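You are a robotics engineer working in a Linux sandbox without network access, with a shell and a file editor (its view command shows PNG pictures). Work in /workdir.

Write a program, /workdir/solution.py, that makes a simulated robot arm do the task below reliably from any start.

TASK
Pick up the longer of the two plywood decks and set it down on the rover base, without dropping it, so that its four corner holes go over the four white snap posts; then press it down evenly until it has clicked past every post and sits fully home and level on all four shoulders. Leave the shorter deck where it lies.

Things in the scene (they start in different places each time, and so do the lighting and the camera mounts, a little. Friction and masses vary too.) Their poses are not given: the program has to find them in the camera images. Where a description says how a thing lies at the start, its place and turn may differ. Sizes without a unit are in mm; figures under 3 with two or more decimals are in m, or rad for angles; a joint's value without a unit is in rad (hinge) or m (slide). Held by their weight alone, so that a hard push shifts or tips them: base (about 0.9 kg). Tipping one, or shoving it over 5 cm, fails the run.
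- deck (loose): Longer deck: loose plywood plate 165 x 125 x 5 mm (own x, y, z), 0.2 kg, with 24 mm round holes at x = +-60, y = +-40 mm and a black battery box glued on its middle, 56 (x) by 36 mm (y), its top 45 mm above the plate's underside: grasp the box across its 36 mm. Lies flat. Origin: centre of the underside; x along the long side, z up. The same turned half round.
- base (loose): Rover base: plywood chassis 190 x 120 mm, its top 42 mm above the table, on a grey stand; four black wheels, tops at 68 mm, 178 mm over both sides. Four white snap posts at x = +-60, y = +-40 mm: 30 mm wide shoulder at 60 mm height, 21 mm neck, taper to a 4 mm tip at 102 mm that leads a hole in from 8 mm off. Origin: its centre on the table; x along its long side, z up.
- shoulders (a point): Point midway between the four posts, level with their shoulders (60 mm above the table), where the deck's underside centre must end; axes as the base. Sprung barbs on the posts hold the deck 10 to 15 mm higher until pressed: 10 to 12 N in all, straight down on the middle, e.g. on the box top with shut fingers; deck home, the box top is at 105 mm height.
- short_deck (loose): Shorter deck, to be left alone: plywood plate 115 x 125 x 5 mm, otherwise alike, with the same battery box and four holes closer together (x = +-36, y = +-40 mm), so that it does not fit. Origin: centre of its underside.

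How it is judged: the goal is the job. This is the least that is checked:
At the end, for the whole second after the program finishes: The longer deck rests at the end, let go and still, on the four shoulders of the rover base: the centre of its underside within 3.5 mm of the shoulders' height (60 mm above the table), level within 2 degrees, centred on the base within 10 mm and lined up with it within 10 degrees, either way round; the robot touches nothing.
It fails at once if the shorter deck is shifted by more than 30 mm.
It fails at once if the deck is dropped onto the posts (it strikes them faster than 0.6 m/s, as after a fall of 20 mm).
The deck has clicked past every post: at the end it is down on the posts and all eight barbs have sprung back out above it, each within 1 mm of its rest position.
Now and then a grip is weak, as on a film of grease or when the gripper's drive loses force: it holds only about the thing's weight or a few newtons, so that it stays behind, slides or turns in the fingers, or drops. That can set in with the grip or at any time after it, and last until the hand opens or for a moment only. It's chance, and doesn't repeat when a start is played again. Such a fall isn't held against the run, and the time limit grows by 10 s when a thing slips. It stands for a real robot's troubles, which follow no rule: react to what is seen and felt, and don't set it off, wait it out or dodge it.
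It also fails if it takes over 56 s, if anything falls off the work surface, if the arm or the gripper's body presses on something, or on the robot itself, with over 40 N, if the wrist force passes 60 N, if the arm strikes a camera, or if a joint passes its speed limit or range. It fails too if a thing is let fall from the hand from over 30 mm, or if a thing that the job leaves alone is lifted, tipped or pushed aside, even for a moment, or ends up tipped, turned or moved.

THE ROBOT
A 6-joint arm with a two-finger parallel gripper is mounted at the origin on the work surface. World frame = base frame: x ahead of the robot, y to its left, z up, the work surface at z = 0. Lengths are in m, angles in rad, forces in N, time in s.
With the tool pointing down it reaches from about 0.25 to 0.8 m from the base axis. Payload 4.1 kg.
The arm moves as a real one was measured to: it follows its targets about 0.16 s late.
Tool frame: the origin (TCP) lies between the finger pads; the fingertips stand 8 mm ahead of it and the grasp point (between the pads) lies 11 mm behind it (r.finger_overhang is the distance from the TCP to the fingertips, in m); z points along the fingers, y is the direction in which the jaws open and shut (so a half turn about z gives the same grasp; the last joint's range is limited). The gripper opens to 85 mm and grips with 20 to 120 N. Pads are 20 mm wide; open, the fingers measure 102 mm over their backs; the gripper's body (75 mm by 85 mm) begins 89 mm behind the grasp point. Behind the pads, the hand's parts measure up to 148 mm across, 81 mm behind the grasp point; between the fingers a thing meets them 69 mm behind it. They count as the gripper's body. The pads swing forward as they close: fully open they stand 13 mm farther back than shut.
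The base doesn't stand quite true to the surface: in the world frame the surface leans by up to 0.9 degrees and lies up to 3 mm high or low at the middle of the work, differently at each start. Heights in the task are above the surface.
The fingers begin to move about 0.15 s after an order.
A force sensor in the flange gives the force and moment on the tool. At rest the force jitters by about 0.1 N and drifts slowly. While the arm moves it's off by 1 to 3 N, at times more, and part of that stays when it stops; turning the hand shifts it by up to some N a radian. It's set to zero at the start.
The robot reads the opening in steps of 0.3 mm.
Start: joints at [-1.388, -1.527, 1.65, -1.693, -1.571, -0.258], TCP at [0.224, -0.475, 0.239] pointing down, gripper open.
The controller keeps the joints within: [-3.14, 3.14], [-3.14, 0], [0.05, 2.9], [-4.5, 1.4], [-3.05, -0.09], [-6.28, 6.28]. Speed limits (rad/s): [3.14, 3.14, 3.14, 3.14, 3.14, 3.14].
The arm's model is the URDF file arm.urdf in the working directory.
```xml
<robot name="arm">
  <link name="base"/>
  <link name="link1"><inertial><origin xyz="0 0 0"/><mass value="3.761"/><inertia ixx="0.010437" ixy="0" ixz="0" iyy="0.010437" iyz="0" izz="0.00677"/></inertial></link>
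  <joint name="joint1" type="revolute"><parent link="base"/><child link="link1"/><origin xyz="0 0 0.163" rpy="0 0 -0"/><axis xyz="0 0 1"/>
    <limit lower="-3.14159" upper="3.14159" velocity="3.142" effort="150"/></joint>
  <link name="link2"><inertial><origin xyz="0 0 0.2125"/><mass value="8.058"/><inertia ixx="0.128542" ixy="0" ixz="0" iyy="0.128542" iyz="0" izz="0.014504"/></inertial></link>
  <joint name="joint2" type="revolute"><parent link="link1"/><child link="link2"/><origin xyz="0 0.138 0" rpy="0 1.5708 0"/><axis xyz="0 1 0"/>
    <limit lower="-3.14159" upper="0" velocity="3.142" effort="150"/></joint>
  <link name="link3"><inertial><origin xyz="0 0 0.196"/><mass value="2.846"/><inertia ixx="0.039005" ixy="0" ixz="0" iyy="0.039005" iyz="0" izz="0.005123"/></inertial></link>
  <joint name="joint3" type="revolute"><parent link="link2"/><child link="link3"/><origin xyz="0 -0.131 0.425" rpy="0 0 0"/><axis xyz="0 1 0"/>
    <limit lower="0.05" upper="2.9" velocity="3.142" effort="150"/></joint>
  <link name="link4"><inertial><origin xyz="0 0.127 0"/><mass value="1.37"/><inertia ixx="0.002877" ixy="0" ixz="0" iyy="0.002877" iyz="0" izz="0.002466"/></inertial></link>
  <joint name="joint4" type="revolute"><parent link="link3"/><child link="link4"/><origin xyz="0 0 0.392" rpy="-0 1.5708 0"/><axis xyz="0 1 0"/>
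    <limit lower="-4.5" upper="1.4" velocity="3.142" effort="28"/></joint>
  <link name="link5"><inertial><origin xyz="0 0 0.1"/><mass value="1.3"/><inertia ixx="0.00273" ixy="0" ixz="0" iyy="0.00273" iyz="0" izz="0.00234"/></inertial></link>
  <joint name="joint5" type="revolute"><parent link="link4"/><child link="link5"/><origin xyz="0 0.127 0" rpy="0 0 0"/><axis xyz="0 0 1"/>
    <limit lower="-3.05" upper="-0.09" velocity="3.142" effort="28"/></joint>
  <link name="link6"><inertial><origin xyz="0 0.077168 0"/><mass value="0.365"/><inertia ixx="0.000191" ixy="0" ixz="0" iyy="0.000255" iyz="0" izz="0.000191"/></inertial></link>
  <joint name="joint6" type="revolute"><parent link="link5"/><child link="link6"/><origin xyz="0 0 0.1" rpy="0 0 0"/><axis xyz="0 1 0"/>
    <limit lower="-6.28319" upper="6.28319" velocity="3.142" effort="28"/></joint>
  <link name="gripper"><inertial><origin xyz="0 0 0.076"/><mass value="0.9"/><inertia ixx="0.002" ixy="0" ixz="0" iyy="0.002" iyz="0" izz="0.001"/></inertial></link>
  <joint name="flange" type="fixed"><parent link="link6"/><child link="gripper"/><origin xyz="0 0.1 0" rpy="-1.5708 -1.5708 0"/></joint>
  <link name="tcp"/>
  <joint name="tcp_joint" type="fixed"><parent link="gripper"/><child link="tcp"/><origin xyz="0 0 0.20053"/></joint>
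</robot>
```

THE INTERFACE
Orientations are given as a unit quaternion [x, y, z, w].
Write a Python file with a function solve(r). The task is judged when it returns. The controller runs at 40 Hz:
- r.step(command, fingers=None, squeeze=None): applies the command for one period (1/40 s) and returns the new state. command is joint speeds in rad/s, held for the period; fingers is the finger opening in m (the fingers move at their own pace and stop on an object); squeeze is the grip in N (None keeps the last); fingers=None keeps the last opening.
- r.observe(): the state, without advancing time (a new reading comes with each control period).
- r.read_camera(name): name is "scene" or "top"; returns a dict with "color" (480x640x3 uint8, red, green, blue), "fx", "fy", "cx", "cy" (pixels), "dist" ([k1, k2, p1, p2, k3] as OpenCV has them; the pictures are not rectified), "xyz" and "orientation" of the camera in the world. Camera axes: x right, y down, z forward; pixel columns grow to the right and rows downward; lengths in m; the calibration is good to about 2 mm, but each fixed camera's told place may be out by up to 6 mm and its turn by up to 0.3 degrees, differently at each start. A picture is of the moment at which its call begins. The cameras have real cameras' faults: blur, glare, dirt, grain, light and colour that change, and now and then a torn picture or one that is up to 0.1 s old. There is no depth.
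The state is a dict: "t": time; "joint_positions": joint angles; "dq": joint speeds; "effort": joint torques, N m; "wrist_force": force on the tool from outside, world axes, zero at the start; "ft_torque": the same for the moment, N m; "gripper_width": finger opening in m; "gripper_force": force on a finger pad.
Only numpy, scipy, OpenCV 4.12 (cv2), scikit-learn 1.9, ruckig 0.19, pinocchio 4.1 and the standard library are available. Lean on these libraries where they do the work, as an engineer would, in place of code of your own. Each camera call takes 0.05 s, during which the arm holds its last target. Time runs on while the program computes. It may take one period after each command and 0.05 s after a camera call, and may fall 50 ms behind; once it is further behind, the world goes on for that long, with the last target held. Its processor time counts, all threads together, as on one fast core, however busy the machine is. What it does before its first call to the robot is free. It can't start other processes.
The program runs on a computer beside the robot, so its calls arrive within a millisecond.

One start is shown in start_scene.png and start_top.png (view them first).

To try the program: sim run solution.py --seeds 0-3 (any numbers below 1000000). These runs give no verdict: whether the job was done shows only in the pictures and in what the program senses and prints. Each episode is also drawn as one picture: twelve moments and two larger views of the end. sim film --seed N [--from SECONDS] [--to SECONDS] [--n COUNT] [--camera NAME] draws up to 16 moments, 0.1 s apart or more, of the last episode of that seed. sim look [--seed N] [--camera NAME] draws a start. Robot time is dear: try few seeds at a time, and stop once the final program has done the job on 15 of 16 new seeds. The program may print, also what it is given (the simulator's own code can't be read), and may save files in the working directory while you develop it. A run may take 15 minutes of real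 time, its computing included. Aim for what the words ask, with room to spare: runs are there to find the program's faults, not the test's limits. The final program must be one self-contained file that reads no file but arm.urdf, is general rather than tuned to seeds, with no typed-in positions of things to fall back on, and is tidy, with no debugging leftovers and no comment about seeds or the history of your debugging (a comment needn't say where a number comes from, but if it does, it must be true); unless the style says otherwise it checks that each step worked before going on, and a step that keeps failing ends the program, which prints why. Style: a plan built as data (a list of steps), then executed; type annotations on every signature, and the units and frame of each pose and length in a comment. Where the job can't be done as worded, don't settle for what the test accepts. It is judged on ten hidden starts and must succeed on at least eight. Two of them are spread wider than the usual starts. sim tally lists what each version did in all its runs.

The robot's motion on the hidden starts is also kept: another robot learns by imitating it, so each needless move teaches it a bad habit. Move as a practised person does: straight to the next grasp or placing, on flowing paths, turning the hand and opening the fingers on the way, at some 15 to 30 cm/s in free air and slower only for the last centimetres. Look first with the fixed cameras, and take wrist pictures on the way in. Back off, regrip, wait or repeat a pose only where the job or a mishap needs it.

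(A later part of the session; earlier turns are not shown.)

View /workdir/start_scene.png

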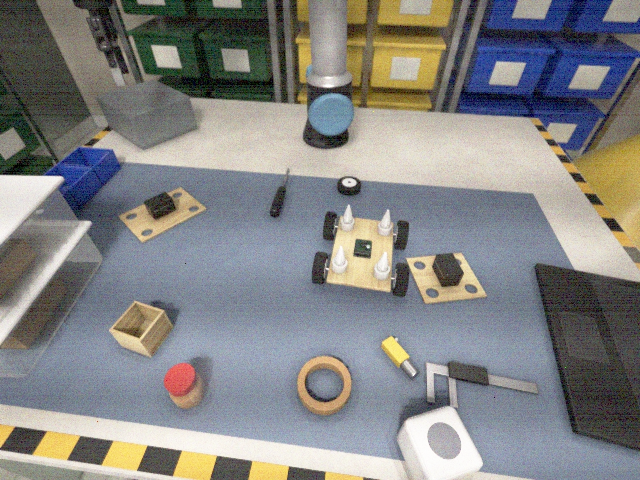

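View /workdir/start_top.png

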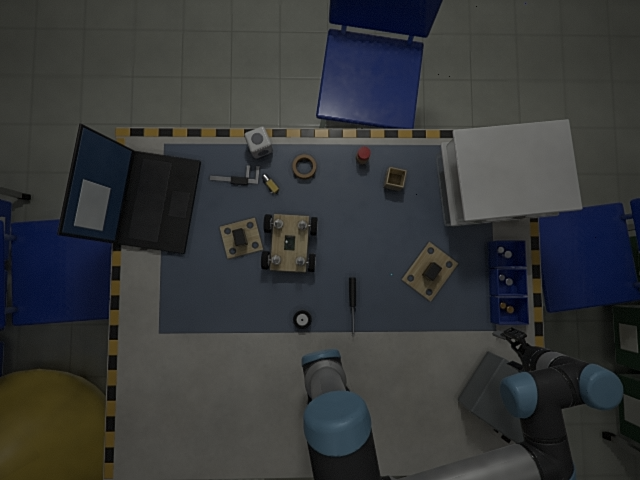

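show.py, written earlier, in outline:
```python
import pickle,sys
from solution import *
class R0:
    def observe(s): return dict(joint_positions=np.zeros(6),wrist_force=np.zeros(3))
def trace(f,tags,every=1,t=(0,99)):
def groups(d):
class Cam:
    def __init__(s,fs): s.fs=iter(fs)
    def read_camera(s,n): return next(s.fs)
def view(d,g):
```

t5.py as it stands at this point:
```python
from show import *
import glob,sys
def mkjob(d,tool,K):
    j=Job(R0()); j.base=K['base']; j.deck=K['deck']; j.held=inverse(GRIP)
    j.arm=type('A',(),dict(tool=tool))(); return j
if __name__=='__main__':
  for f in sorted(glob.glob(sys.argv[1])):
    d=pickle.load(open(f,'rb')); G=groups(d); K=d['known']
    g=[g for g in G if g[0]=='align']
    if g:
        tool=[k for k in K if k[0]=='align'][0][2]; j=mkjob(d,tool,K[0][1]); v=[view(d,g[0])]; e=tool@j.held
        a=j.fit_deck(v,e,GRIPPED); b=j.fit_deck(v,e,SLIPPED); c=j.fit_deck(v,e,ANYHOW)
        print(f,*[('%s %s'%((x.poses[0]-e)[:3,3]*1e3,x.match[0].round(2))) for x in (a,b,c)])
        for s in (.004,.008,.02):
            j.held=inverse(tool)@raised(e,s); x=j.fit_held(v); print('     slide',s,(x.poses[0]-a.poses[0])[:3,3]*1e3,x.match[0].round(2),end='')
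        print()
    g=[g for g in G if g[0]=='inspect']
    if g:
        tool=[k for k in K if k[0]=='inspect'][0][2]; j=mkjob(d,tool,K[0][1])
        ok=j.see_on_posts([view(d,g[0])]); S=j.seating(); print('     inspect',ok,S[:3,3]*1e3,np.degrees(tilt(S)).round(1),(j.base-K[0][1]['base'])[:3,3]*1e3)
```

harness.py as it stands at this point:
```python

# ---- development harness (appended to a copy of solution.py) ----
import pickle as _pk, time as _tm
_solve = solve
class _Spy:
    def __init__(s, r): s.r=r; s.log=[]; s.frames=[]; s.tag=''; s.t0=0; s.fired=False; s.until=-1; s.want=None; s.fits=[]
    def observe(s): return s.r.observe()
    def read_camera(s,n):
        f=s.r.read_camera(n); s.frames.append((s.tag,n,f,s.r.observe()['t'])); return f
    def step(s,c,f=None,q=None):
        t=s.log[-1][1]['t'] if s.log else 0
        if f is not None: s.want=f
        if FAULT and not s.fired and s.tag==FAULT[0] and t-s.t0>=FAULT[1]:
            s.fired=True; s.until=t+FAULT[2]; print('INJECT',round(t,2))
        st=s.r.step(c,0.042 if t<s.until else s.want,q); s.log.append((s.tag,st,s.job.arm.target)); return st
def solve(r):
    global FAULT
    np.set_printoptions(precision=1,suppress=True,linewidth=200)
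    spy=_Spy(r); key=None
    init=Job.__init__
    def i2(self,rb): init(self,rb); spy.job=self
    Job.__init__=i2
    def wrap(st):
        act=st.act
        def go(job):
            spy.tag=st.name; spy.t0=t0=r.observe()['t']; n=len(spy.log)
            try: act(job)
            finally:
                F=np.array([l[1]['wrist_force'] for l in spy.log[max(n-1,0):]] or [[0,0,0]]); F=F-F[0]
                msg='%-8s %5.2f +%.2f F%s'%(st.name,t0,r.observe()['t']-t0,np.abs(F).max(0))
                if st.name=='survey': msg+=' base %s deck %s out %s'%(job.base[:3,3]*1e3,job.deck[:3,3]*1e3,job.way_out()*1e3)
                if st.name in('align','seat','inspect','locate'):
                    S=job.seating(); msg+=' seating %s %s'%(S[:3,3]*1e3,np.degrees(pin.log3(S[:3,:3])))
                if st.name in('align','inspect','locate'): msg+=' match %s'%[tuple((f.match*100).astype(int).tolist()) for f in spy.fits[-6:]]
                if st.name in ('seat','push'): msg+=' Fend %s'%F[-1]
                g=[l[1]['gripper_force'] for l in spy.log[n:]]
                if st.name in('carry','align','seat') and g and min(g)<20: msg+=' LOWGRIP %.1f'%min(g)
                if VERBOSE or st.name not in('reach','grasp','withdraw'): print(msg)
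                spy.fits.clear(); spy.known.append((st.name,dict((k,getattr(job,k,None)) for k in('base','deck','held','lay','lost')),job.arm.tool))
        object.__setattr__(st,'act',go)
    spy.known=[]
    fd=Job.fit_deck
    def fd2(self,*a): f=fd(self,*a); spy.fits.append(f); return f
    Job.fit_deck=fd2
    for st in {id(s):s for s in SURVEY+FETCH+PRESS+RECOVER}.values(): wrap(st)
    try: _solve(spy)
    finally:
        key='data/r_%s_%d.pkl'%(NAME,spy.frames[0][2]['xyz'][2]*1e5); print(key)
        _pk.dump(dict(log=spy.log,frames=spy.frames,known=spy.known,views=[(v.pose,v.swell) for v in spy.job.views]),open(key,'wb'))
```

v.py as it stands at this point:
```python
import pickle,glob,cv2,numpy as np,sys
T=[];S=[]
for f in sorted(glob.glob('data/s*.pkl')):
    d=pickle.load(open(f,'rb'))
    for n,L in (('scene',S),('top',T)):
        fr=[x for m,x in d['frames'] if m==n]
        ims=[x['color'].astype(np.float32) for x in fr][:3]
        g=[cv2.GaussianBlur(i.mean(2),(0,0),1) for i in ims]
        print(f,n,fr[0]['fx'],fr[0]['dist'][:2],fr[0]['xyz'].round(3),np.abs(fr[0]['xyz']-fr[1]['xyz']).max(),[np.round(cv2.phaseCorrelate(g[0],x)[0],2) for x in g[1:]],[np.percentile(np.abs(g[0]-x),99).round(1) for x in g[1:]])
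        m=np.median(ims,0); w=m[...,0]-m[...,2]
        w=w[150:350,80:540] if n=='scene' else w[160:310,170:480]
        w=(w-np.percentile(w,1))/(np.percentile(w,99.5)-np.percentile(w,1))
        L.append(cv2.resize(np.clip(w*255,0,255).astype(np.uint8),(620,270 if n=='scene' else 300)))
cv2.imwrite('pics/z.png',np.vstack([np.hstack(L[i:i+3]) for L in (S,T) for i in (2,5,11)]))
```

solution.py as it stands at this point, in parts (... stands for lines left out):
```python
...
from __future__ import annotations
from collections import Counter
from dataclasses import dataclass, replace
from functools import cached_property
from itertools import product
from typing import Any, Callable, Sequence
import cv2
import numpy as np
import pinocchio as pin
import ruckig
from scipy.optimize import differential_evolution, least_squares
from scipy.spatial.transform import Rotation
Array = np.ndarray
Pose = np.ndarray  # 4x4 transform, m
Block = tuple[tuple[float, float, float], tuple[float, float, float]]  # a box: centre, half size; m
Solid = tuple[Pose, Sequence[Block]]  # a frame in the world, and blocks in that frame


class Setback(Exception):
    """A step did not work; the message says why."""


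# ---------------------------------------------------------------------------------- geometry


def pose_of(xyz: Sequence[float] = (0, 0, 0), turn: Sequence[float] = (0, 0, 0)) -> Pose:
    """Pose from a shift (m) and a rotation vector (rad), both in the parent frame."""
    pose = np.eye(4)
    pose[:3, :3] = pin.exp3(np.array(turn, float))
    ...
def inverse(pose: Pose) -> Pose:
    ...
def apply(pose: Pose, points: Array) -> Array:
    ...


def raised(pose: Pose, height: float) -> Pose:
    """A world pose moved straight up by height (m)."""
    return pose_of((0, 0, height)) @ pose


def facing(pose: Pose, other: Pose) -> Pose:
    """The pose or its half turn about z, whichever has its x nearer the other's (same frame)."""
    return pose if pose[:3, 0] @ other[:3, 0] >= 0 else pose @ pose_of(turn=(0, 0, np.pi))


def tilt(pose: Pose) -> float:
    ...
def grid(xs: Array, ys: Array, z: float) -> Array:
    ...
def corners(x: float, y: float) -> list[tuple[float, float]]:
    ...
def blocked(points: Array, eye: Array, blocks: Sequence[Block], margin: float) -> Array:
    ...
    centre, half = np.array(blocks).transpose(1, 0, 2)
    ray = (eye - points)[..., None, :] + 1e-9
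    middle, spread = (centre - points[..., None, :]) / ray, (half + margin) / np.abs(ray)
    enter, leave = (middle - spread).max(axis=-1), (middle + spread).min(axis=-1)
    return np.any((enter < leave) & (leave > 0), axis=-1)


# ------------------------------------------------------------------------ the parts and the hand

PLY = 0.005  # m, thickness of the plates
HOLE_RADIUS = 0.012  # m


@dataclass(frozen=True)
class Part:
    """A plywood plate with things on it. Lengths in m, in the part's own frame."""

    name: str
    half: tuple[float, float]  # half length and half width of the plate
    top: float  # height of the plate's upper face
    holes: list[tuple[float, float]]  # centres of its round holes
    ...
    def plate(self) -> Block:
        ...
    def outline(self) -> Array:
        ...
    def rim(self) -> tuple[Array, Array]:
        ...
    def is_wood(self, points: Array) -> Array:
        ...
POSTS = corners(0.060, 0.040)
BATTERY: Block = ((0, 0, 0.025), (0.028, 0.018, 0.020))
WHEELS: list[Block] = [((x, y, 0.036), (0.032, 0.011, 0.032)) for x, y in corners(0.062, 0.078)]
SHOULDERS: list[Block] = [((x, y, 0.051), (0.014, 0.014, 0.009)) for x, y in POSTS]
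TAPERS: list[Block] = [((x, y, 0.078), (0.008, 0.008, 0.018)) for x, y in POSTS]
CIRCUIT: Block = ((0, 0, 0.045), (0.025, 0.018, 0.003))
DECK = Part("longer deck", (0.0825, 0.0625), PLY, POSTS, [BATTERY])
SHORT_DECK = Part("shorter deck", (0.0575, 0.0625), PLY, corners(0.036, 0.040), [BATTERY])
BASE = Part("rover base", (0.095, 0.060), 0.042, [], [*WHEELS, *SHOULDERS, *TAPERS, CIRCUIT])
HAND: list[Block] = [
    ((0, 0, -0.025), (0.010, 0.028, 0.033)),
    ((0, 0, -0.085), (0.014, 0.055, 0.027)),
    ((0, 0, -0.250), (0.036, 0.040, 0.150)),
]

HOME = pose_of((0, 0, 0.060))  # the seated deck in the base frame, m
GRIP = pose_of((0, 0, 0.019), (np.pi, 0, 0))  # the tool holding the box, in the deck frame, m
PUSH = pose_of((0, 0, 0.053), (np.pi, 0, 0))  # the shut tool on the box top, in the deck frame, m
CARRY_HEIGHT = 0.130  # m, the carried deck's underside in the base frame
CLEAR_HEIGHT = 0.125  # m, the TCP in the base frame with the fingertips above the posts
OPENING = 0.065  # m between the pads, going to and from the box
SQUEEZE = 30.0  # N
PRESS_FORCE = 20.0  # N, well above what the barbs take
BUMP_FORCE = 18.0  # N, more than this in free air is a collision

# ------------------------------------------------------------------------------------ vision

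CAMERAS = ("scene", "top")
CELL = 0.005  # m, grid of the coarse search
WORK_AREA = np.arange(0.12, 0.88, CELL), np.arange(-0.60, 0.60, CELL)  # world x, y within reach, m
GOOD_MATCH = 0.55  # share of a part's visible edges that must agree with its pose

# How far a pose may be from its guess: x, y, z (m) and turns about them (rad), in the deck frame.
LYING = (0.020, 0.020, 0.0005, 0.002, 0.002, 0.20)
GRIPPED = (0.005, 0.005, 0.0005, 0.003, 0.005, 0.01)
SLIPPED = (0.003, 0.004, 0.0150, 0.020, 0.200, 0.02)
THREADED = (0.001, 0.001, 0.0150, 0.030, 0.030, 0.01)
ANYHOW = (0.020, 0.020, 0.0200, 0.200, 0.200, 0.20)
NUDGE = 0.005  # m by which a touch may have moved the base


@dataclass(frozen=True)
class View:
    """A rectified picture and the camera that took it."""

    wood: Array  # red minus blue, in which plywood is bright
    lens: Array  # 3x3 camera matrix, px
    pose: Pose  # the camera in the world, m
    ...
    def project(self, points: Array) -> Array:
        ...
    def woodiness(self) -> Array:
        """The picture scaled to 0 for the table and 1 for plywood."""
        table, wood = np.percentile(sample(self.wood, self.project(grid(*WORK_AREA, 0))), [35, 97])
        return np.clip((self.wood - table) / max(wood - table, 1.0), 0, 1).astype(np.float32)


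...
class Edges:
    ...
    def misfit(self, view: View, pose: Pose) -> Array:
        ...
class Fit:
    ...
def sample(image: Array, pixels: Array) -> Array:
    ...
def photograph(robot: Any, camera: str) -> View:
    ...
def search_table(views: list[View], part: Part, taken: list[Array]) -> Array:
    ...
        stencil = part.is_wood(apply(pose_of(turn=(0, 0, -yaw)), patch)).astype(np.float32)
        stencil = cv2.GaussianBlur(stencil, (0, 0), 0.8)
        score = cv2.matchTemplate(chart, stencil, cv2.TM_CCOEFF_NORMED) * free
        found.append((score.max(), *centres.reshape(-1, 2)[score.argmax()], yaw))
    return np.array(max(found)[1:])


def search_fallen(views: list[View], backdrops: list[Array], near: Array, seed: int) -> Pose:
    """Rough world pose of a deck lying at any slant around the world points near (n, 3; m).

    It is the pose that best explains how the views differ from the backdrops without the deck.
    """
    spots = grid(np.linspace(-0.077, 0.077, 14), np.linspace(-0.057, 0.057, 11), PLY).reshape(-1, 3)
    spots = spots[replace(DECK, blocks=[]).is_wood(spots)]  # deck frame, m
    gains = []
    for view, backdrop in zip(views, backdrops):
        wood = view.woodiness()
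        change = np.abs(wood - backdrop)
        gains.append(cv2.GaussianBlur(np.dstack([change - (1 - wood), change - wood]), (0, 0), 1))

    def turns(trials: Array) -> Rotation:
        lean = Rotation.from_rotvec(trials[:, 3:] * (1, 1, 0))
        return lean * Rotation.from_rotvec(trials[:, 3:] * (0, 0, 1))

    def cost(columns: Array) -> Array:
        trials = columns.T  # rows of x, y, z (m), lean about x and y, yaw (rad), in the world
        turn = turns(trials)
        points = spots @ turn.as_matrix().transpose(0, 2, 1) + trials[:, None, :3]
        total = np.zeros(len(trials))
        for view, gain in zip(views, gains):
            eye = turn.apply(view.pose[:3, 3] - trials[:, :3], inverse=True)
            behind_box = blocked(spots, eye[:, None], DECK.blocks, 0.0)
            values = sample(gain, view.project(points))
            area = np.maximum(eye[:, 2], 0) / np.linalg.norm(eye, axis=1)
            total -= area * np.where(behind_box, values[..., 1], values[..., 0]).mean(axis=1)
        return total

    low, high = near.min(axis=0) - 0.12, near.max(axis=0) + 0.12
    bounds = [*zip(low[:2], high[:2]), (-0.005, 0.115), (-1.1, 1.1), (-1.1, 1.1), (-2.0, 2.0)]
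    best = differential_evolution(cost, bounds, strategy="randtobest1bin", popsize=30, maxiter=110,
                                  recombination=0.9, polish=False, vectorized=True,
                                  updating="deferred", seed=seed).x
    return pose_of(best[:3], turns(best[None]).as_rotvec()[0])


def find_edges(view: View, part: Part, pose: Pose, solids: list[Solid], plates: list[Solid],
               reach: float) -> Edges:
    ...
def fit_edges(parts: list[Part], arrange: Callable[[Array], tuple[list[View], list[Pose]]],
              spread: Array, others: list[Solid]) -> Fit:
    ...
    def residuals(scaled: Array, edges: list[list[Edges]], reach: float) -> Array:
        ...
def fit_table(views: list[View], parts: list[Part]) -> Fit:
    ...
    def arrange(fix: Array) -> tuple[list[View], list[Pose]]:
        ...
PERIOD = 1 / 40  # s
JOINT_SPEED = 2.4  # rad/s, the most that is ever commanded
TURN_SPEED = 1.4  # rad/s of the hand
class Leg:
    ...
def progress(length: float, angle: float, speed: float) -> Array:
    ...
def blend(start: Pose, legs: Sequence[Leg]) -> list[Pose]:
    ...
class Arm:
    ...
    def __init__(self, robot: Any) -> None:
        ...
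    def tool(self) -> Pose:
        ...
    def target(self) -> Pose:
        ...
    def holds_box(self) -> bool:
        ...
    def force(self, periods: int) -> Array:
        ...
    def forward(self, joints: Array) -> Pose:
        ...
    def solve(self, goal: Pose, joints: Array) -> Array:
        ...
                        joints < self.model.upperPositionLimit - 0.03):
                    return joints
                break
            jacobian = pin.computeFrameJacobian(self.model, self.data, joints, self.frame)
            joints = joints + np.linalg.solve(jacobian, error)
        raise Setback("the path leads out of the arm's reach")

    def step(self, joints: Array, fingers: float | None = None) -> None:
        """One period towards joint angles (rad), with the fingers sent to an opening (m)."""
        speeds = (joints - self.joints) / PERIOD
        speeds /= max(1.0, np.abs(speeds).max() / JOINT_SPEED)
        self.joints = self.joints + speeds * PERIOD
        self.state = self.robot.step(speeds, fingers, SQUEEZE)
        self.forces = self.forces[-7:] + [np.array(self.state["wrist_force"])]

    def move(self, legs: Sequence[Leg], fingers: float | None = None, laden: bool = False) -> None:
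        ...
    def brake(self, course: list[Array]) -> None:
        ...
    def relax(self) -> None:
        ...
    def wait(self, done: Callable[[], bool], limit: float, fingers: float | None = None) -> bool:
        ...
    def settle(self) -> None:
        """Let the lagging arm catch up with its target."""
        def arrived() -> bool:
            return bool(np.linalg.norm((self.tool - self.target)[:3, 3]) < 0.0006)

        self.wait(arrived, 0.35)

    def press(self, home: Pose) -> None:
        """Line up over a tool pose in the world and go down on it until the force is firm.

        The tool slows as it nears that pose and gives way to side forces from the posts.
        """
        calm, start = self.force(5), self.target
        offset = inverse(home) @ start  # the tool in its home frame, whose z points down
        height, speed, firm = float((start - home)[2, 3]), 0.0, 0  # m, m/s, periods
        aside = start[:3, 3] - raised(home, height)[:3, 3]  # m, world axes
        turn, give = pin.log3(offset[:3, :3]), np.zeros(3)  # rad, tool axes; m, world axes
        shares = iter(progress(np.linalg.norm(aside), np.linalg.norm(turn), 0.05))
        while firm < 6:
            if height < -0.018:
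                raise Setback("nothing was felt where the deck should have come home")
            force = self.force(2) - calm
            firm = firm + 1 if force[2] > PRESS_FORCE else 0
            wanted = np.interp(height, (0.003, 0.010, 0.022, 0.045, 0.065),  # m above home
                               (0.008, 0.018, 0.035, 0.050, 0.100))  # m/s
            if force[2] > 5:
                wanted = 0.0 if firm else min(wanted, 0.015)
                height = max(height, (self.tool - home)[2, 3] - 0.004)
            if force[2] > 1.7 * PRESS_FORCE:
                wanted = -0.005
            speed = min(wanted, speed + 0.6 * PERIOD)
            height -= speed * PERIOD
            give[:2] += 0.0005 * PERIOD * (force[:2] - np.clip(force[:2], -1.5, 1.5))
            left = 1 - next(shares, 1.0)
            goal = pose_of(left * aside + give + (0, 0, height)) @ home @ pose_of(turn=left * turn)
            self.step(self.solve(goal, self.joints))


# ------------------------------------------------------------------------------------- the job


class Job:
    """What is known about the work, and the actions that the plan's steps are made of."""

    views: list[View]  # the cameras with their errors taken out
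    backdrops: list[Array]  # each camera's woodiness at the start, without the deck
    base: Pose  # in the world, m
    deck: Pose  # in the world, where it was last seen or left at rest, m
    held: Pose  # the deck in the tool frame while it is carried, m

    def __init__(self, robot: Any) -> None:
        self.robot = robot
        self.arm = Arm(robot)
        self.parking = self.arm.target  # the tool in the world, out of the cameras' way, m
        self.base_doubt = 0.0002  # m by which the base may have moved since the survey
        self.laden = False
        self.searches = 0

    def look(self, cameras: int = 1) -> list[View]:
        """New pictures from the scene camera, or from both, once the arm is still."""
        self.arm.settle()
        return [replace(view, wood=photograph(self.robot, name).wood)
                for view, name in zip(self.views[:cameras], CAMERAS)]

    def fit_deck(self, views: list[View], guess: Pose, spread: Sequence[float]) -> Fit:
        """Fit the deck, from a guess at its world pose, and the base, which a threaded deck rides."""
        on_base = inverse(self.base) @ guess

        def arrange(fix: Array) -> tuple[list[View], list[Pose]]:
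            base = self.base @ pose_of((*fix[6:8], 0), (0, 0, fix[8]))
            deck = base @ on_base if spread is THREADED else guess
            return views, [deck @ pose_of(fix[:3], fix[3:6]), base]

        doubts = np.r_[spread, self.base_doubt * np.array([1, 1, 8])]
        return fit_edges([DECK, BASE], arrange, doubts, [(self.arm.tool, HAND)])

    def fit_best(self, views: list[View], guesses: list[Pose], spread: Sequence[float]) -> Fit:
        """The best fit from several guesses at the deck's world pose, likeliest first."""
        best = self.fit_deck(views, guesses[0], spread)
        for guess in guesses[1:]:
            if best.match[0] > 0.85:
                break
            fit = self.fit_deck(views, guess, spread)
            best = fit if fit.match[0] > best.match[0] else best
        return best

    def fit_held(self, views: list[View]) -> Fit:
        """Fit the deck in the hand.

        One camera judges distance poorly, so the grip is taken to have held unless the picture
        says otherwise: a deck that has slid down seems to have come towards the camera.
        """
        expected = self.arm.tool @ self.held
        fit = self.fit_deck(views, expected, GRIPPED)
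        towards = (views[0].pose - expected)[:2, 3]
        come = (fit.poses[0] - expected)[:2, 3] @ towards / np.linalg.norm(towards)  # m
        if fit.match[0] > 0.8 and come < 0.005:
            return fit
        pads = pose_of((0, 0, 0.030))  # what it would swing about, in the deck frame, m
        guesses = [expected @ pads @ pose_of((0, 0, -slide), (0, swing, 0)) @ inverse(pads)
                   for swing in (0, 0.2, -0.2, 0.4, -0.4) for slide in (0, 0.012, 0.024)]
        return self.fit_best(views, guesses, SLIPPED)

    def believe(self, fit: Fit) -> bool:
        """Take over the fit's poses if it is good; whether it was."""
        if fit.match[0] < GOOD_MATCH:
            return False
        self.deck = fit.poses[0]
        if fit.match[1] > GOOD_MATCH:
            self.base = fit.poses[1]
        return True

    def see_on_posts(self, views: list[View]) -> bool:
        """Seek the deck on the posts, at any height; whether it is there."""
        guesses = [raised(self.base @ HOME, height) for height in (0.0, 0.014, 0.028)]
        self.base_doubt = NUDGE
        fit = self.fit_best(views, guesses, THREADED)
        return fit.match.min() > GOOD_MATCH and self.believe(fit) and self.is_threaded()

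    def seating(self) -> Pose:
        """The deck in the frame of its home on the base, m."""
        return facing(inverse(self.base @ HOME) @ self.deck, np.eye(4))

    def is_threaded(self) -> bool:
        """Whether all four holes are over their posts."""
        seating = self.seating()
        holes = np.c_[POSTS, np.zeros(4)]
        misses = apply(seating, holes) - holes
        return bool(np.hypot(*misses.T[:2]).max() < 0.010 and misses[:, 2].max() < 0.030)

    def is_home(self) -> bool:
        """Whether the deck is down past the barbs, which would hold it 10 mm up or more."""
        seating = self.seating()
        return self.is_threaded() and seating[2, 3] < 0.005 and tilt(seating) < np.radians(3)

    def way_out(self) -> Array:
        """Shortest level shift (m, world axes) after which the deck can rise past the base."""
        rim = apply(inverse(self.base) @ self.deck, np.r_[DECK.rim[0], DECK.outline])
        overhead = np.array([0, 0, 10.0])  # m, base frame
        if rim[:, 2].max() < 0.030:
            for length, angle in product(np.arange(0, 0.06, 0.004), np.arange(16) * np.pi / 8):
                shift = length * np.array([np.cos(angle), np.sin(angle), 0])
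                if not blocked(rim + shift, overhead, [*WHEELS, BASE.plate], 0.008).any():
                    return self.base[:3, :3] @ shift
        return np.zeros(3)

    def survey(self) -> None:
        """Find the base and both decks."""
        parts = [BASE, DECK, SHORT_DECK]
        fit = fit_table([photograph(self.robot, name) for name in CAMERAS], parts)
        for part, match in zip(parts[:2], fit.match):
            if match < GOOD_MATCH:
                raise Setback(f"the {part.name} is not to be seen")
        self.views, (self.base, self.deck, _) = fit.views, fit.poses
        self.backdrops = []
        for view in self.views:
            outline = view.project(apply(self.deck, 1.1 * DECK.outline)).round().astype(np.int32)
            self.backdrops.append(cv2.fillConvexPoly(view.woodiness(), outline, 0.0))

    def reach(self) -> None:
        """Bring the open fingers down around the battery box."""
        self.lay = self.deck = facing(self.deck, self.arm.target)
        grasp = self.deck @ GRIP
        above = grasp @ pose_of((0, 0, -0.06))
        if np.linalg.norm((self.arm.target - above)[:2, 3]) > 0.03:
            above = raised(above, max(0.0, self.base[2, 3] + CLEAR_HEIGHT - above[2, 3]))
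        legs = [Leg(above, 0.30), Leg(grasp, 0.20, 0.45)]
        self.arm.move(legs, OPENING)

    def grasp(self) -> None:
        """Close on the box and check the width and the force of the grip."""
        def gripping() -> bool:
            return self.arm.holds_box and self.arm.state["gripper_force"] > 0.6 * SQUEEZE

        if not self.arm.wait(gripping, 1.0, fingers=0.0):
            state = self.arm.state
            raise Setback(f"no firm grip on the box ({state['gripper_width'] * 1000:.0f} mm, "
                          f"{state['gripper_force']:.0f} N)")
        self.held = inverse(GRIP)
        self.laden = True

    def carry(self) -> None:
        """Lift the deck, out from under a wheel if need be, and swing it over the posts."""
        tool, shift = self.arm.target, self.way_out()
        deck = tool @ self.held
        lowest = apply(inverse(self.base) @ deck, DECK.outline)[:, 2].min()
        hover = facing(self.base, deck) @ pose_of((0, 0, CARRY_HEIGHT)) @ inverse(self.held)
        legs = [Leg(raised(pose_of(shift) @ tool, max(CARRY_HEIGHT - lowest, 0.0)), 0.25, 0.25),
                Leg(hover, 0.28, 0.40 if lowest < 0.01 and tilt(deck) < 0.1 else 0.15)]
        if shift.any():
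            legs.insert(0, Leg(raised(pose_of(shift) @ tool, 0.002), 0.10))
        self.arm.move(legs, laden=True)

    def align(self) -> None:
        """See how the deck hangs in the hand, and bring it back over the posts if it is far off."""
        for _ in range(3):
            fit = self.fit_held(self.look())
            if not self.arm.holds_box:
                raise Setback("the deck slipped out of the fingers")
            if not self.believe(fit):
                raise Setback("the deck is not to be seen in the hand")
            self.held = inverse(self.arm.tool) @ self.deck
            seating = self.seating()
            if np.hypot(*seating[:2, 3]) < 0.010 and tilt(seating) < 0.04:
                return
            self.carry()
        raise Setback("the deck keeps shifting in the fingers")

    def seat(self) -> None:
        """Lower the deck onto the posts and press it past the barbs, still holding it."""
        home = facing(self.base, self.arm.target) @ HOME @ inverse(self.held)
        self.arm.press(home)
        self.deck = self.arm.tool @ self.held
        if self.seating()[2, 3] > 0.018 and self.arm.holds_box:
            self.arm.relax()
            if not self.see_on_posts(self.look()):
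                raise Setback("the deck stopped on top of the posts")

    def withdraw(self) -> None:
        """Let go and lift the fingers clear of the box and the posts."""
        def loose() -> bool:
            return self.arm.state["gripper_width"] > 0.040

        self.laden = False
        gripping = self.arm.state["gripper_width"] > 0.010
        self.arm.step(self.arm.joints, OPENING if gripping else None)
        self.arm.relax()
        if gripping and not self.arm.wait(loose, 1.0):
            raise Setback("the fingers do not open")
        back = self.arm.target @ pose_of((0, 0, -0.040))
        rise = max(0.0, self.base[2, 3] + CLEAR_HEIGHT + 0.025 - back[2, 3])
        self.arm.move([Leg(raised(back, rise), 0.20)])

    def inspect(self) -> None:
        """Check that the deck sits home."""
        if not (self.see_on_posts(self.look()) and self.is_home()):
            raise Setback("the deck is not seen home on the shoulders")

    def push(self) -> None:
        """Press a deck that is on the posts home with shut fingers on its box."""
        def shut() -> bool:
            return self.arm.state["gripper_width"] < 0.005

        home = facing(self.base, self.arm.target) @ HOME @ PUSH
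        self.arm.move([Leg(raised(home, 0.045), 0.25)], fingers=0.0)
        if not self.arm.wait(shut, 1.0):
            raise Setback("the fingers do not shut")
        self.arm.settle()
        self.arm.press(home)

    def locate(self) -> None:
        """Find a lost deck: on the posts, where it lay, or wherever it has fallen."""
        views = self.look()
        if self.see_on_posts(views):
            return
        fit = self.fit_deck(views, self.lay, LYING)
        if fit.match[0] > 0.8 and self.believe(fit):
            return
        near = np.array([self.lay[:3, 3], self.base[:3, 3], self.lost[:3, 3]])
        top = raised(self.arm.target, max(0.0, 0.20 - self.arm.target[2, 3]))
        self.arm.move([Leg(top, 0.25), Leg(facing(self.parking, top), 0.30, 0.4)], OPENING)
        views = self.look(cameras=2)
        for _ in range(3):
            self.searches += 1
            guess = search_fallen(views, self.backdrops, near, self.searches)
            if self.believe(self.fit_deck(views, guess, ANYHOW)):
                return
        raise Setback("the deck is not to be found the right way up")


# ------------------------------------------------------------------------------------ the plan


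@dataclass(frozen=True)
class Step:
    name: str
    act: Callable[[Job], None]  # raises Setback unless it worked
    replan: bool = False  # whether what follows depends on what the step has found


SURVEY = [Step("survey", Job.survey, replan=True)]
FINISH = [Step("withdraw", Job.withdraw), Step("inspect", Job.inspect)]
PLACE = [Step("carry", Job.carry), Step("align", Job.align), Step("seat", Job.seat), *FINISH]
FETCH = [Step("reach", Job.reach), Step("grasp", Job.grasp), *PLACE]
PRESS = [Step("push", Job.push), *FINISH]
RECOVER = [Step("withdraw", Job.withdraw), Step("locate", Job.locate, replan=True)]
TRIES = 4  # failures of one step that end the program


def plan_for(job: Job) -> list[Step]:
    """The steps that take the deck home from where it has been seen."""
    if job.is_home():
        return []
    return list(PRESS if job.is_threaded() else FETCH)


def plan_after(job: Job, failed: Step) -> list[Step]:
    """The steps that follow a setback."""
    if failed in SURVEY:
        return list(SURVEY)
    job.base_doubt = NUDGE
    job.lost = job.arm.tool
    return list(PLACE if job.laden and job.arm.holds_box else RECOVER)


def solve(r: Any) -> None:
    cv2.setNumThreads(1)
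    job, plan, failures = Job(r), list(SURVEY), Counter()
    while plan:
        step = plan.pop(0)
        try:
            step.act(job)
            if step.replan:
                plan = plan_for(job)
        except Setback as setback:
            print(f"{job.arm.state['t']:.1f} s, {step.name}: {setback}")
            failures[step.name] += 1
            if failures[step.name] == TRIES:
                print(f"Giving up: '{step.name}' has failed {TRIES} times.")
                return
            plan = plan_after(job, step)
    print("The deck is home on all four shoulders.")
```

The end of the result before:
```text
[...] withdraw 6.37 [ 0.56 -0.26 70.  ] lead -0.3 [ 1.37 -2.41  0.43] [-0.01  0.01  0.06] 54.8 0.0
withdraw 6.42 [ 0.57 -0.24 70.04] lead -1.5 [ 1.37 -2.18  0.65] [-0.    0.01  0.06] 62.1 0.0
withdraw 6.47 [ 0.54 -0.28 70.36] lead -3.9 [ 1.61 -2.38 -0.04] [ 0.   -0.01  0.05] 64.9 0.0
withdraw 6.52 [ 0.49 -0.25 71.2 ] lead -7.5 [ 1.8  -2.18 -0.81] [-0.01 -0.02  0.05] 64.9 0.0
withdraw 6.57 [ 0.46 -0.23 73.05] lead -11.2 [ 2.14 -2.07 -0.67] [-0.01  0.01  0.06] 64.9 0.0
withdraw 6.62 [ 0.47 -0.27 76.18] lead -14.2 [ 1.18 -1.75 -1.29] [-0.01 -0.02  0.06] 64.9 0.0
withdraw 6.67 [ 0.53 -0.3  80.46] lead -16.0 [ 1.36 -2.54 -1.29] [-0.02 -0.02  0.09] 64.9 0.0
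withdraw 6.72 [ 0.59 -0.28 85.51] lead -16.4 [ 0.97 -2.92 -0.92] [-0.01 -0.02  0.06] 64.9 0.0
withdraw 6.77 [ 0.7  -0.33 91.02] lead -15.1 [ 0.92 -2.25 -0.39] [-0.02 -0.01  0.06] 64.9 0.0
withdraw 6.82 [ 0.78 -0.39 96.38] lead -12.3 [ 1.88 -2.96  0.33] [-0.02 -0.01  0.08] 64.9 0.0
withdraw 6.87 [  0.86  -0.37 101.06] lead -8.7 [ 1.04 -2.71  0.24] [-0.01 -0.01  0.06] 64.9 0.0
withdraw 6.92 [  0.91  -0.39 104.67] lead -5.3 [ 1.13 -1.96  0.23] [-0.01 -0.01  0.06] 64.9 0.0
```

```bash
cd /workdir; python - <<'E'
s=open('solution.py').read()
def rep(a,b):
    global s
    assert s.count(a)==1,a
    s=s.replace(a,b)
def between(a,b,new):
    global s
    i=s.index(a); j=s.index(b,i) if b else len(s)
    s=s[:i]+new+s[j:]

rep('''def facing(''','''def backed_off(tool: Pose, height: float, least: float) -> Pose:
    """A world tool pose drawn back along its fingers to a world height, by least or more (m)."""
    return tool @ pose_of((0, 0, -max(least, (tool[2, 3] - height) / tool[2, 2])))


def facing(''')
rep("SQUEEZE = 30.0  # N","SQUEEZE = 25.0  # N")
between("WORK_AREA =","@dataclass(frozen=True)\nclass View",'''WORK_AREA = np.arange(0.08, 0.94, CELL), np.arange(-0.68, 0.68, CELL)  # world x, y searched, m
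GOOD_MATCH = 0.55  # share of a part's visible edges that must agree with its pose
SURE_MATCH = 0.80  # a share that leaves no need to look further
NUDGE = 0.005  # m by which a touch may have moved the base


@dataclass(frozen=True)
class Leeway:
    """How far the deck may be from a guess at its pose, along and about the deck's axes."""

    shift: tuple[float, float, float]  # m
    turn: tuple[float, float, float]  # rad
    rides_base: bool = False  # whether it moves when the base does


LYING = Leeway((0.020, 0.020, 0.0005), (0.002, 0.002, 0.20))
GRIPPED = Leeway((0.005, 0.005, 0.0005), (0.003, 0.005, 0.01))
SLIPPED = Leeway((0.003, 0.004, 0.0150), (0.020, 0.200, 0.02))
THREADED = Leeway((0.001, 0.001, 0.0150), (0.030, 0.030, 0.01), rides_base=True)
FALLEN = Leeway((0.020, 0.020, 0.0200), (0.200, 0.200, 0.20))


''')
rep('''        table, wood = np.percentile(sample(self.wood, self.project(grid(*WORK_AREA, 0))), [35, 97])
''','''        middle = self.project(grid(*WORK_AREA, 0)[20:-20, 30:-30])
        table, wood = np.percentile(sample(self.wood, middle), [35, 97])
''')
rep("near: Array, seed: int) -> Pose","near: Array) -> Pose")
rep('''updating="deferred", seed=seed).x''','''updating="deferred").x''')
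rep('''    def step(self, joints''','''    def step(self, joints''')
between("    def press(self","# ---------------------------------------------",'''    def press(self, home: Pose, floor: float) -> None:
        """Line up over the tool's home pose in the world and go down until the force is firm.

        The tool slows as it nears home, and sooner if it feels the barbs or a change in the grip.
        It gives way to side forces from the posts, and never goes below the world height floor (m).
        """
        calm, start = self.force(5), self.target
        width, grip = self.state["gripper_width"], self.state["gripper_force"]  # m, N
        height, speed = float((start - home)[2, 3]), 0.0  # m above home, m/s downward
        aside = start[:3, 3] - raised(home, height)[:3, 3]  # m, world axes
        turn = pin.log3((inverse(home) @ start)[:3, :3])  # rad, tool axes
        shares = iter(progress(np.linalg.norm(aside), np.linalg.norm(turn), 0.05))
        give = np.zeros(3)  # m, world axes
        wary, firm = False, 0
        while firm < 6:
            if home[2, 3] + height < floor:
                raise Setback("nothing was felt where the deck should have come home")
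            if self.state["gripper_width"] < width - 0.006:
                self.relax()
                raise Setback("the deck slipped out of the fingers")
            force = self.force(2) - calm  # N
            wary |= (force[2] > 5 or abs(self.state["gripper_width"] - width) > 0.0007
                     or self.state["gripper_force"] < 0.5 * grip - 1)
            wanted = np.interp(height, (0.003, 0.010, 0.022, 0.045, 0.065),  # m
                               (0.008, 0.018, 0.035, 0.050, 0.100))  # m/s
            if force[2] > PRESS_FORCE:
                firm, wanted = firm + 1, 0.0
            speed = min(wanted, 0.012 if wary else np.inf, speed + 0.6 * PERIOD)
            height -= speed * PERIOD

            # The force grows with the target's lead on the arm, so a steep rise cuts the lead.
            coming = force[2] + 3 * (self.forces[-1] - self.forces[-2])[2]  # N
            if coming > 10:
                lead = np.interp(coming, (20, 30, 50), (0.004, 0.0025, 0.0))  # m
                height = max(height, (self.tool - home)[2, 3] - lead)
            give[:2] += 0.0005 * PERIOD * (force[:2] - np.clip(force[:2], -1.5, 1.5))
            left = 1 - next(shares, 1.0)
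            goal = pose_of(left * aside + give + (0, 0, height)) @ home @ pose_of(turn=left * turn)
            self.step(self.solve(goal, self.joints))


''')
between("class Job:",None,'''class Job:
    """What is known about the work, and the actions that the plan's steps are made of."""

    views: list[View]  # the cameras, with their errors taken out
    backdrops: list[Array]  # each camera's woodiness at the start, without the deck
    base: Pose  # in the world, m
    deck: Pose  # in the world, as last seen or felt, m
    lay: Pose  # the deck in the world when the hand last went for it, m
    held: Pose  # the deck in the tool frame while it is carried, m

    def __init__(self, robot: Any) -> None:
        self.robot = robot
        self.arm = Arm(robot)
        self.parking = self.arm.target  # the tool in the world, out of the cameras' way, m
        self.base_doubt = 0.0002  # m by which the base may have moved since the survey
        self.laden = False  # whether the fingers were last closed on the deck

    # Seeing and judging

    def look(self, cameras: int = 1) -> list[View]:
        """New pictures from the scene camera, or from both, once the arm is still."""
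        self.arm.settle()
        return [replace(view, wood=photograph(self.robot, name).wood)
                for view, name in zip(self.views[:cameras], CAMERAS)]

    def fit_deck(self, views: list[View], guess: Pose, leeway: Leeway) -> Fit:
        """Fit the deck, from a guess at its world pose, and then the base, in that order."""
        on_base = inverse(self.base) @ guess

        def arrange(fix: Array) -> tuple[list[View], list[Pose]]:
            base = self.base @ pose_of((*fix[6:8], 0), (0, 0, fix[8]))
            deck = base @ on_base if leeway.rides_base else guess
            return views, [deck @ pose_of(fix[:3], fix[3:6]), base]

        spread = np.r_[leeway.shift, leeway.turn, self.base_doubt * np.array([1, 1, 8])]
        return fit_edges([DECK, BASE], arrange, spread, [(self.arm.tool, HAND)])

    def fit_best(self, views: list[View], guesses: list[Pose], leeway: Leeway) -> Fit:
        """The best fit from several guesses at the deck's world pose, likeliest first."""
        best = self.fit_deck(views, guesses[0], leeway)
        for guess in guesses[1:]:
            if best.match[0] > SURE_MATCH:
                break
            fit = self.fit_deck(views, guess, leeway)
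            best = fit if fit.match[0] > best.match[0] else best
        return best

    def fit_held(self, views: list[View]) -> Fit:
        """Fit the deck in the hand.

        One camera judges distance poorly, so the grip is taken to have held unless the picture
        says otherwise: a deck that has slid down seems to have come towards the camera.
        """
        expected = self.arm.tool @ self.held  # in the world
        fit = self.fit_deck(views, expected, GRIPPED)
        towards = (views[0].pose - expected)[:2, 3]
        come = (fit.poses[0] - expected)[:2, 3] @ towards / np.linalg.norm(towards)  # m
        if fit.match[0] > SURE_MATCH and come < 0.005:
            return fit
        pads = pose_of((0, 0, 0.030))  # what it would swing about, in the deck frame, m
        guesses = [expected @ pads @ pose_of((0, 0, -slide), (0, swing, 0)) @ inverse(pads)
                   for swing in (0, 0.2, -0.2, 0.4, -0.4) for slide in (0, 0.012, 0.024)]  # rad, m
        slipped = self.fit_best(views, guesses, SLIPPED)
        return slipped if come >= 0.005 or slipped.match[0] > fit.match[0] + 0.1 else fit

    def believe(self, fit: Fit, least: float = GOOD_MATCH) -> bool:
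        """Take over the poses of a fit if the deck's match is at least least; whether it was."""
        if fit.match[0] < least:
            return False
        self.deck = fit.poses[0]
        if fit.match[1] > GOOD_MATCH:
            self.base = fit.poses[1]
        return True

    def see_on_posts(self, views: list[View]) -> bool:
        """Seek the deck on the posts, at any height; whether it is there."""
        self.base_doubt = NUDGE
        guesses = [raised(self.base @ HOME, height) for height in (0.0, 0.014, 0.028)]  # m
        fit = self.fit_best(views, guesses, THREADED)
        return fit.match.min() > GOOD_MATCH and self.believe(fit) and self.is_threaded()

    def seating(self) -> Pose:
        """The deck in the frame of its home on the base, m."""
        return facing(inverse(self.base @ HOME) @ self.deck, np.eye(4))

    def hole_misses(self) -> Array:
        """Each hole's offset (4, 3; m, base axes) from its place on the shoulder."""
        holes = np.c_[POSTS, np.zeros(4)]
        return apply(self.seating(), holes) - holes

    def is_threaded(self) -> bool:
        """Whether all four holes are on their posts."""
        x, y, z = self.hole_misses().T
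        return bool(np.hypot(x, y).max() < 0.010 and z.max() < 0.035)

    def is_home(self) -> bool:
        """Whether the deck is down past the barbs, which would hold a hole 10 mm up or more."""
        heights = self.hole_misses()[:, 2]
        return self.is_threaded() and heights.mean() < 0.006 and np.ptp(heights) < 0.007

    def way_out(self, deck: Pose) -> Array:
        """Shortest level shift (m, world axes) that lets a deck at a world pose clear the base."""
        rim = apply(inverse(self.base) @ deck, np.r_[DECK.rim[0], DECK.outline])  # base frame, m
        overhead = np.array([0, 0, 10.0])  # base frame, m
        if rim[:, 2].max() < 0.030:
            for length, angle in product(np.arange(0, 0.08, 0.004), np.arange(16) * np.pi / 8):
                shift = length * np.array([np.cos(angle), np.sin(angle), 0])
                if not blocked(rim + shift, overhead, [*WHEELS, BASE.plate], 0.008).any():
                    return self.base[:3, :3] @ shift
        return np.zeros(3)

    # Steps

    def survey(self) -> None:
        """Find the base and both decks."""
        parts = [BASE, DECK, SHORT_DECK]
        fit = fit_table([photograph(self.robot, name) for name in CAMERAS], parts)
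        for part, match in zip(parts[:2], fit.match):
            if match < GOOD_MATCH:
                raise Setback(f"the {part.name} is not to be seen")
        self.views, (self.base, self.deck, _) = fit.views, fit.poses
        self.backdrops = []
        for view in self.views:
            outline = view.project(apply(self.deck, 1.1 * DECK.outline)).round().astype(np.int32)
            self.backdrops.append(cv2.fillConvexPoly(view.woodiness(), outline, 0.0))

    def reach(self) -> None:
        """Pass over the posts and bring the open fingers down around the battery box."""
        self.lay = self.deck = facing(self.deck, self.arm.target)
        grasp = self.deck @ GRIP  # the tool in the world
        highest = apply(self.deck, DECK.outline)[:, 2].max()  # m, world
        above = backed_off(grasp, max(self.base[2, 3] + CLEAR_HEIGHT, highest + 0.04), 0.07)
        self.arm.move([Leg(above, 0.30), Leg(grasp, 0.20, 0.45 if self.lies_flat() else 0.2)], OPENING)

    def grasp(self) -> None:
        """Close on the box and check the width and the force of the grip."""
        def gripping() -> bool:
            return self.arm.holds_box and self.arm.state["gripper_force"] > 0.6 * SQUEEZE

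        if not self.arm.wait(gripping, 0.8, fingers=0.0):
            state = self.arm.state
            raise Setback(f"no firm grip on the box ({state['gripper_width'] * 1000:.0f} mm, "
                          f"{state['gripper_force']:.0f} N)")
        self.held, self.laden = inverse(GRIP), True

    def carry(self) -> None:
        """Lift the deck, out from under a wheel if need be, and swing it over the posts."""
        tool = self.arm.target
        deck = tool @ self.held  # in the world
        lowest = apply(inverse(self.base) @ deck, DECK.outline)[:, 2].min()  # m, base frame
        shift = self.way_out(deck)
        clear = pose_of(shift) @ tool  # the tool in the world, as is hover
        hover = facing(self.base, deck) @ pose_of((0, 0, CARRY_HEIGHT)) @ inverse(self.held)
        legs = [Leg(raised(clear, 0.002), 0.10)] if shift.any() else []
        legs += [Leg(raised(clear, max(CARRY_HEIGHT - lowest, 0.0)), 0.25, 0.25),
                 Leg(hover, 0.28, 0.40 if self.lies_flat() else 0.15)]
        self.arm.move(legs, laden=True)

    def align(self) -> None:
        """See how the deck hangs in the hand; bring it back over the posts if it is far off."""
        for _ in range(3):
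            views = self.look()
            if not self.arm.holds_box:
                raise Setback("the deck slipped out of the fingers")
            if not self.believe(self.fit_held(views)):
                print("The deck is felt but not seen in the hand; going on by feel.")
                return
            self.held = inverse(self.arm.tool) @ self.deck
            seating = self.seating()
            if np.hypot(*seating[:2, 3]) < 0.010 and tilt(seating) < 0.04:
                return
            self.carry()
        raise Setback("the deck keeps shifting in the fingers")

    def seat(self) -> None:
        """Lower the deck onto the posts and press it past the barbs, still holding it.

        Should the box slide up between the pads, the fingertips press on the plate beside it.
        """
        home = facing(self.base, self.arm.target) @ HOME  # the deck in the world
        self.arm.press(home @ inverse(self.held), (home @ GRIP)[2, 3] - 0.018)
        self.deck = self.arm.tool @ self.held
        if self.seating()[2, 3] > 0.018:
            self.arm.relax()
            views = self.look()
            if not self.see_on_posts(views) and self.believe(self.fit_held(views)):
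                self.held = inverse(self.arm.tool) @ self.deck
                if self.seating()[2, 3] > 0.018:
                    raise Setback("the deck stopped on top of the posts")

    def let_go(self) -> None:
        """Take the load off and open the fingers."""
        def loose() -> bool:
            return self.arm.state["gripper_width"] > 0.040

        self.laden = False
        self.arm.step(self.arm.joints, OPENING)
        self.arm.relax()
        if not self.arm.wait(loose, 1.0):
            raise Setback("the fingers do not open")

    def withdraw(self) -> None:
        """Draw the fingers back, clear of the box and the posts."""
        clear = backed_off(self.arm.target, self.base[2, 3] + CLEAR_HEIGHT + 0.025, 0.04)
        self.arm.move([Leg(clear, 0.20)])

    def inspect(self) -> None:
        """Check that the deck sits home."""
        if not (self.see_on_posts(self.look()) and self.is_home()):
            raise Setback("the deck is not seen home on the shoulders")

    def push(self) -> None:
        """Press a deck that is on the posts home with shut fingers on its box."""
        def shut() -> bool:
            return self.arm.state["gripper_width"] < 0.002

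        home = facing(self.base, self.arm.target) @ HOME @ PUSH  # the tool in the world
        self.arm.move([Leg(raised(home, 0.045), 0.25)], fingers=0.0)
        if not self.arm.wait(shut, 1.0):
            raise Setback("the fingers do not shut")
        self.arm.settle()
        self.arm.press(home, home[2, 3] - 0.012)

    def locate(self) -> None:
        """Find a lost deck: on the posts, where it lay, or, with the arm drawn aside, anywhere."""
        views = self.look()
        if self.see_on_posts(views) or self.believe(self.fit_deck(views, self.lay, LYING), SURE_MATCH):
            return
        high = raised(self.arm.target, max(0.0, self.parking[2, 3] - 0.03 - self.arm.target[2, 3]))
        self.arm.move([Leg(high, 0.25), Leg(facing(self.parking, high), 0.30, 0.3)], OPENING)
        views = self.look(cameras=2)
        if self.see_on_posts(views):
            return
        near, fits = np.array([self.lay[:3, 3], self.base[:3, 3]]), []  # world points, m
        for _ in range(4):
            fits.append(self.fit_deck(views, search_fallen(views, self.backdrops, near), FALLEN))
            if fits[-1].match[0] > SURE_MATCH:
                break
        if not self.believe(fits[np.argmax([fit.match[0] for fit in fits])]):
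            raise Setback("the deck is not to be found the right way up")


# ------------------------------------------------------------------------------------ the plan


@dataclass(frozen=True)
class Step:
    name: str
    act: Callable[[Job], None]  # raises Setback unless it worked
    replan: bool = False  # whether what follows depends on what the step finds


SURVEY = Step("survey", Job.survey, replan=True)
LOCATE = Step("locate", Job.locate, replan=True)
REACH = Step("reach", Job.reach)
GRASP = Step("grasp", Job.grasp)
CARRY = Step("carry", Job.carry)
ALIGN = Step("align", Job.align)
SEAT = Step("seat", Job.seat)
PUSH_HOME = Step("push", Job.push)
LET_GO = Step("let go", Job.let_go)
WITHDRAW = Step("withdraw", Job.withdraw)
INSPECT = Step("inspect", Job.inspect)

PLACE = [CARRY, ALIGN, SEAT, LET_GO, WITHDRAW, INSPECT]
TRIES = 4  # failures of one step that end the program


def plan_for(job: Job) -> list[Step]:
    """The steps that take the deck home from where it has been seen."""
    if job.is_home():
        return []
    if job.is_threaded():
        return [PUSH_HOME, WITHDRAW, INSPECT]
    return [REACH, GRASP, *PLACE]


def plan_after(job: Job, failed: Step) -> list[Step]:
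    """The steps that follow a setback."""
    if failed is SURVEY:
        return [SURVEY]
    if failed in (INSPECT, LOCATE):
        return [LOCATE]
    if failed is GRASP and job.arm.holds_box:
        return [LET_GO, GRASP, *PLACE]
    if job.laden and job.arm.holds_box:
        return [*PLACE]
    return [LET_GO, WITHDRAW, LOCATE]


def solve(r: Any) -> None:
    cv2.setNumThreads(1)
    job, plan, failures = Job(r), [SURVEY], Counter()
    while plan:
        step = plan.pop(0)
        try:
            step.act(job)
            if step.replan:
                plan = plan_for(job)
        except Setback as setback:
            print(f"{job.arm.state['t']:.1f} s, {step.name}: {setback}")
            failures[step] += 1
            if failures[step] == TRIES:
                print(f"Giving up: '{step.name}' has failed {TRIES} times.")
                return
            plan = plan_after(job, step)
    print("The deck is home on all four shoulders.")
''')
rep('''    def way_out(''','''    def lies_flat(self) -> bool:
        """Whether the deck was last seen flat on the table."""
        return bool(apply(inverse(self.base) @ self.deck, DECK.outline)[:, 2].max() < 0.010)

    def way_out(''')
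rep("from a guess at its world pose, and then the base, in that order.","from a guess at its world pose, and the base; the deck is listed first.")
open('solution.py','w').write(s)
h=open('harness.py').read()
h=h.replace("job.way_out()","job.way_out(job.deck)").replace("{id(s):s for s in SURVEY+FETCH+PRESS+RECOVER}.values()","[v for v in globals().values() if isinstance(v,Step)]").replace("'grasp','withdraw')","'grasp','withdraw','let go')")
open('harness.py','w').write(h)
E
cat > t6.py <<'E'
from show import *
import glob,time,solution
# coarse-search margins and repeatability of the fallen-deck search
for f in sorted(glob.glob('data/s*.pkl')):
    d=pickle.load(open(f,'rb')); vs=[photograph(Cam([x for m,x in d['frames'] if m==n]),n) for n in CAMERAS]
    t=time.process_time(); fit=fit_table(vs,[BASE,DECK,SHORT_DECK]); t=time.process_time()-t
    out=[]
    for part,p in zip([BASE,DECK],fit.poses):
        sc=[]; mt=cv2.matchTemplate
        plane=grid(*WORK_AREA,part.top); r=int((np.hypot(*part.half)+.01)/CELL); far=np.linalg.norm(plane[r:-r,r:-r,:2]-p[:2,3],axis=-1)>.06
        def spy(*a): x=mt(*a); sc.append((x.max(),(x*far).max())); return x
        cv2.matchTemplate=spy; search_table(vs,part,[]); cv2.matchTemplate=mt; out.append(np.max(sc,0))
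    print(f,'%.2f'%t,fit.match,out)
from t5 import mkjob
for f in sorted(glob.glob('data/r_f[123]*')):
    d=pickle.load(open(f,'rb')); G=groups(d); K=d['known']; gs=[g for g in G if g[0]=='locate'][-2:]
    k=[k for k in K if k[0]=='locate'][0]; j=mkjob(d,k[2],K[0][1]); j.base_doubt=NUDGE; vs=[view(d,g) for g in gs]
    bd=[]
    for g in G[:2]:
        v=view(d,g); bd.append(cv2.fillConvexPoly(v.woodiness(),v.project(apply(j.deck,1.1*DECK.outline)).round().astype(np.int32),0.))
    res=[]
    for i in range(10):
        x=j.fit_deck(vs,search_fallen(vs,bd,np.array([j.deck[:3,3],j.base[:3,3]])),FALLEN); res.append((int(x.match[0]*100),int(np.linalg.norm((x.poses[0]-k[1]['deck'])[:3,3])*1e3)))
    print(f,res,'onposts',j.see_on_posts(vs),j.see_on_posts(vs[:1]))
E
OPENBLAS_NUM_THREADS=1 python t6.py; python t5.py 'data/r_[af]*' 2>&1 | grep -v slide
```

```text
data/s0.pkl 0.27 [0.92 1.   0.99] [array([0.93, 0.8 ], dtype=float32), array([0.94, 0.78], dtype=float32)]
data/s1.pkl 0.25 [0.9  0.99 0.99] [array([0.93, 0.78], dtype=float32), array([0.93, 0.86], dtype=float32)]
data/s13.pkl 0.25 [0.92 1.   1.  ] [array([0.94, 0.8 ], dtype=float32), array([0.93, 0.81], dtype=float32)]
data/s14.pkl 0.24 [0.91 1.   0.99] [array([0.93, 0.77], dtype=float32), array([0.92, 0.84], dtype=float32)]
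data/s16.pkl 0.25 [0.93 1.   1.  ] [array([0.94, 0.77], dtype=float32), array([0.93, 0.85], dtype=float32)]
data/s18.pkl 0.25 [0.98 0.99 0.98] [array([0.92, 0.73], dtype=float32), array([0.93, 0.84], dtype=float32)]
data/s2.pkl 0.24 [0.92 1.   0.99] [array([0.85, 0.71], dtype=float32), array([0.91, 0.78], dtype=float32)]
data/s20.pkl 0.25 [0.99 0.99 1.  ] [array([0.89, 0.68], dtype=float32), array([0.94, 0.84], dtype=float32)]
data/s21.pkl 0.25 [0.94 1.   1.  ] [array([0.94, 0.76], dtype=float32), array([0.93, 0.78], dtype=float32)]
data/s23.pkl 0.24 [0.96 0.99 1.  ] [array([0.93, 0.7 ], dtype=float32), array([0.89, 0.84], dtype=float32)]
data/s24.pkl 0.24 [0.94 0.99 1.  ] [array([0.91, 0.72], dtype=float32), array([0.92, 0.84], dtype=float32)]
data/s6.pkl 0.25 [0.98 1.   1.  ] [array([0.89, 0.72], dtype=float32), array([0.94, 0.82], dtype=float32)]
data/s8.pkl 0.25 [0.96 0.99 0.98] [array([0.93, 0.79], dtype=float32), array([0.94, 0.85], dtype=float32)]
data/s9.pkl 0.24 [0.95 0.97 0.98] [array([0.92, 0.82], dtype=float32), array([0.93, 0.8 ], dtype=float32)]
data/r_f1_55462.pkl [(99, 0), (99, 0), (99, 0), (99, 0), (99, 0), (99, 0), (99, 0), (99, 0), (99, 0), (99, 0)] onposts False False
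data/r_f2_52688.pkl [(99, 0), (99, 0), (99, 0), (99, 0), (99, 0), (99, 0), (99, 0), (99, 0), (99, 0), (99, 0)] onposts False False
data/r_f3_55460.pkl [(87, 0), (60, 5), (87, 0), (87, 0), (60, 6), (87, 0), (87, 0), (87, 0), (87, 0), (87, 0)] onposts False False
Traceback (most recent call last):
  File "/workdir/t5.py", line 12, in <module>
    a=j.fit_deck(v,e,GRIPPED); b=j.fit_deck(v,e,SLIPPED); c=j.fit_deck(v,e,ANYHOW)
                                                                           ^^^^^^
NameError: name 'ANYHOW' is not defined
```

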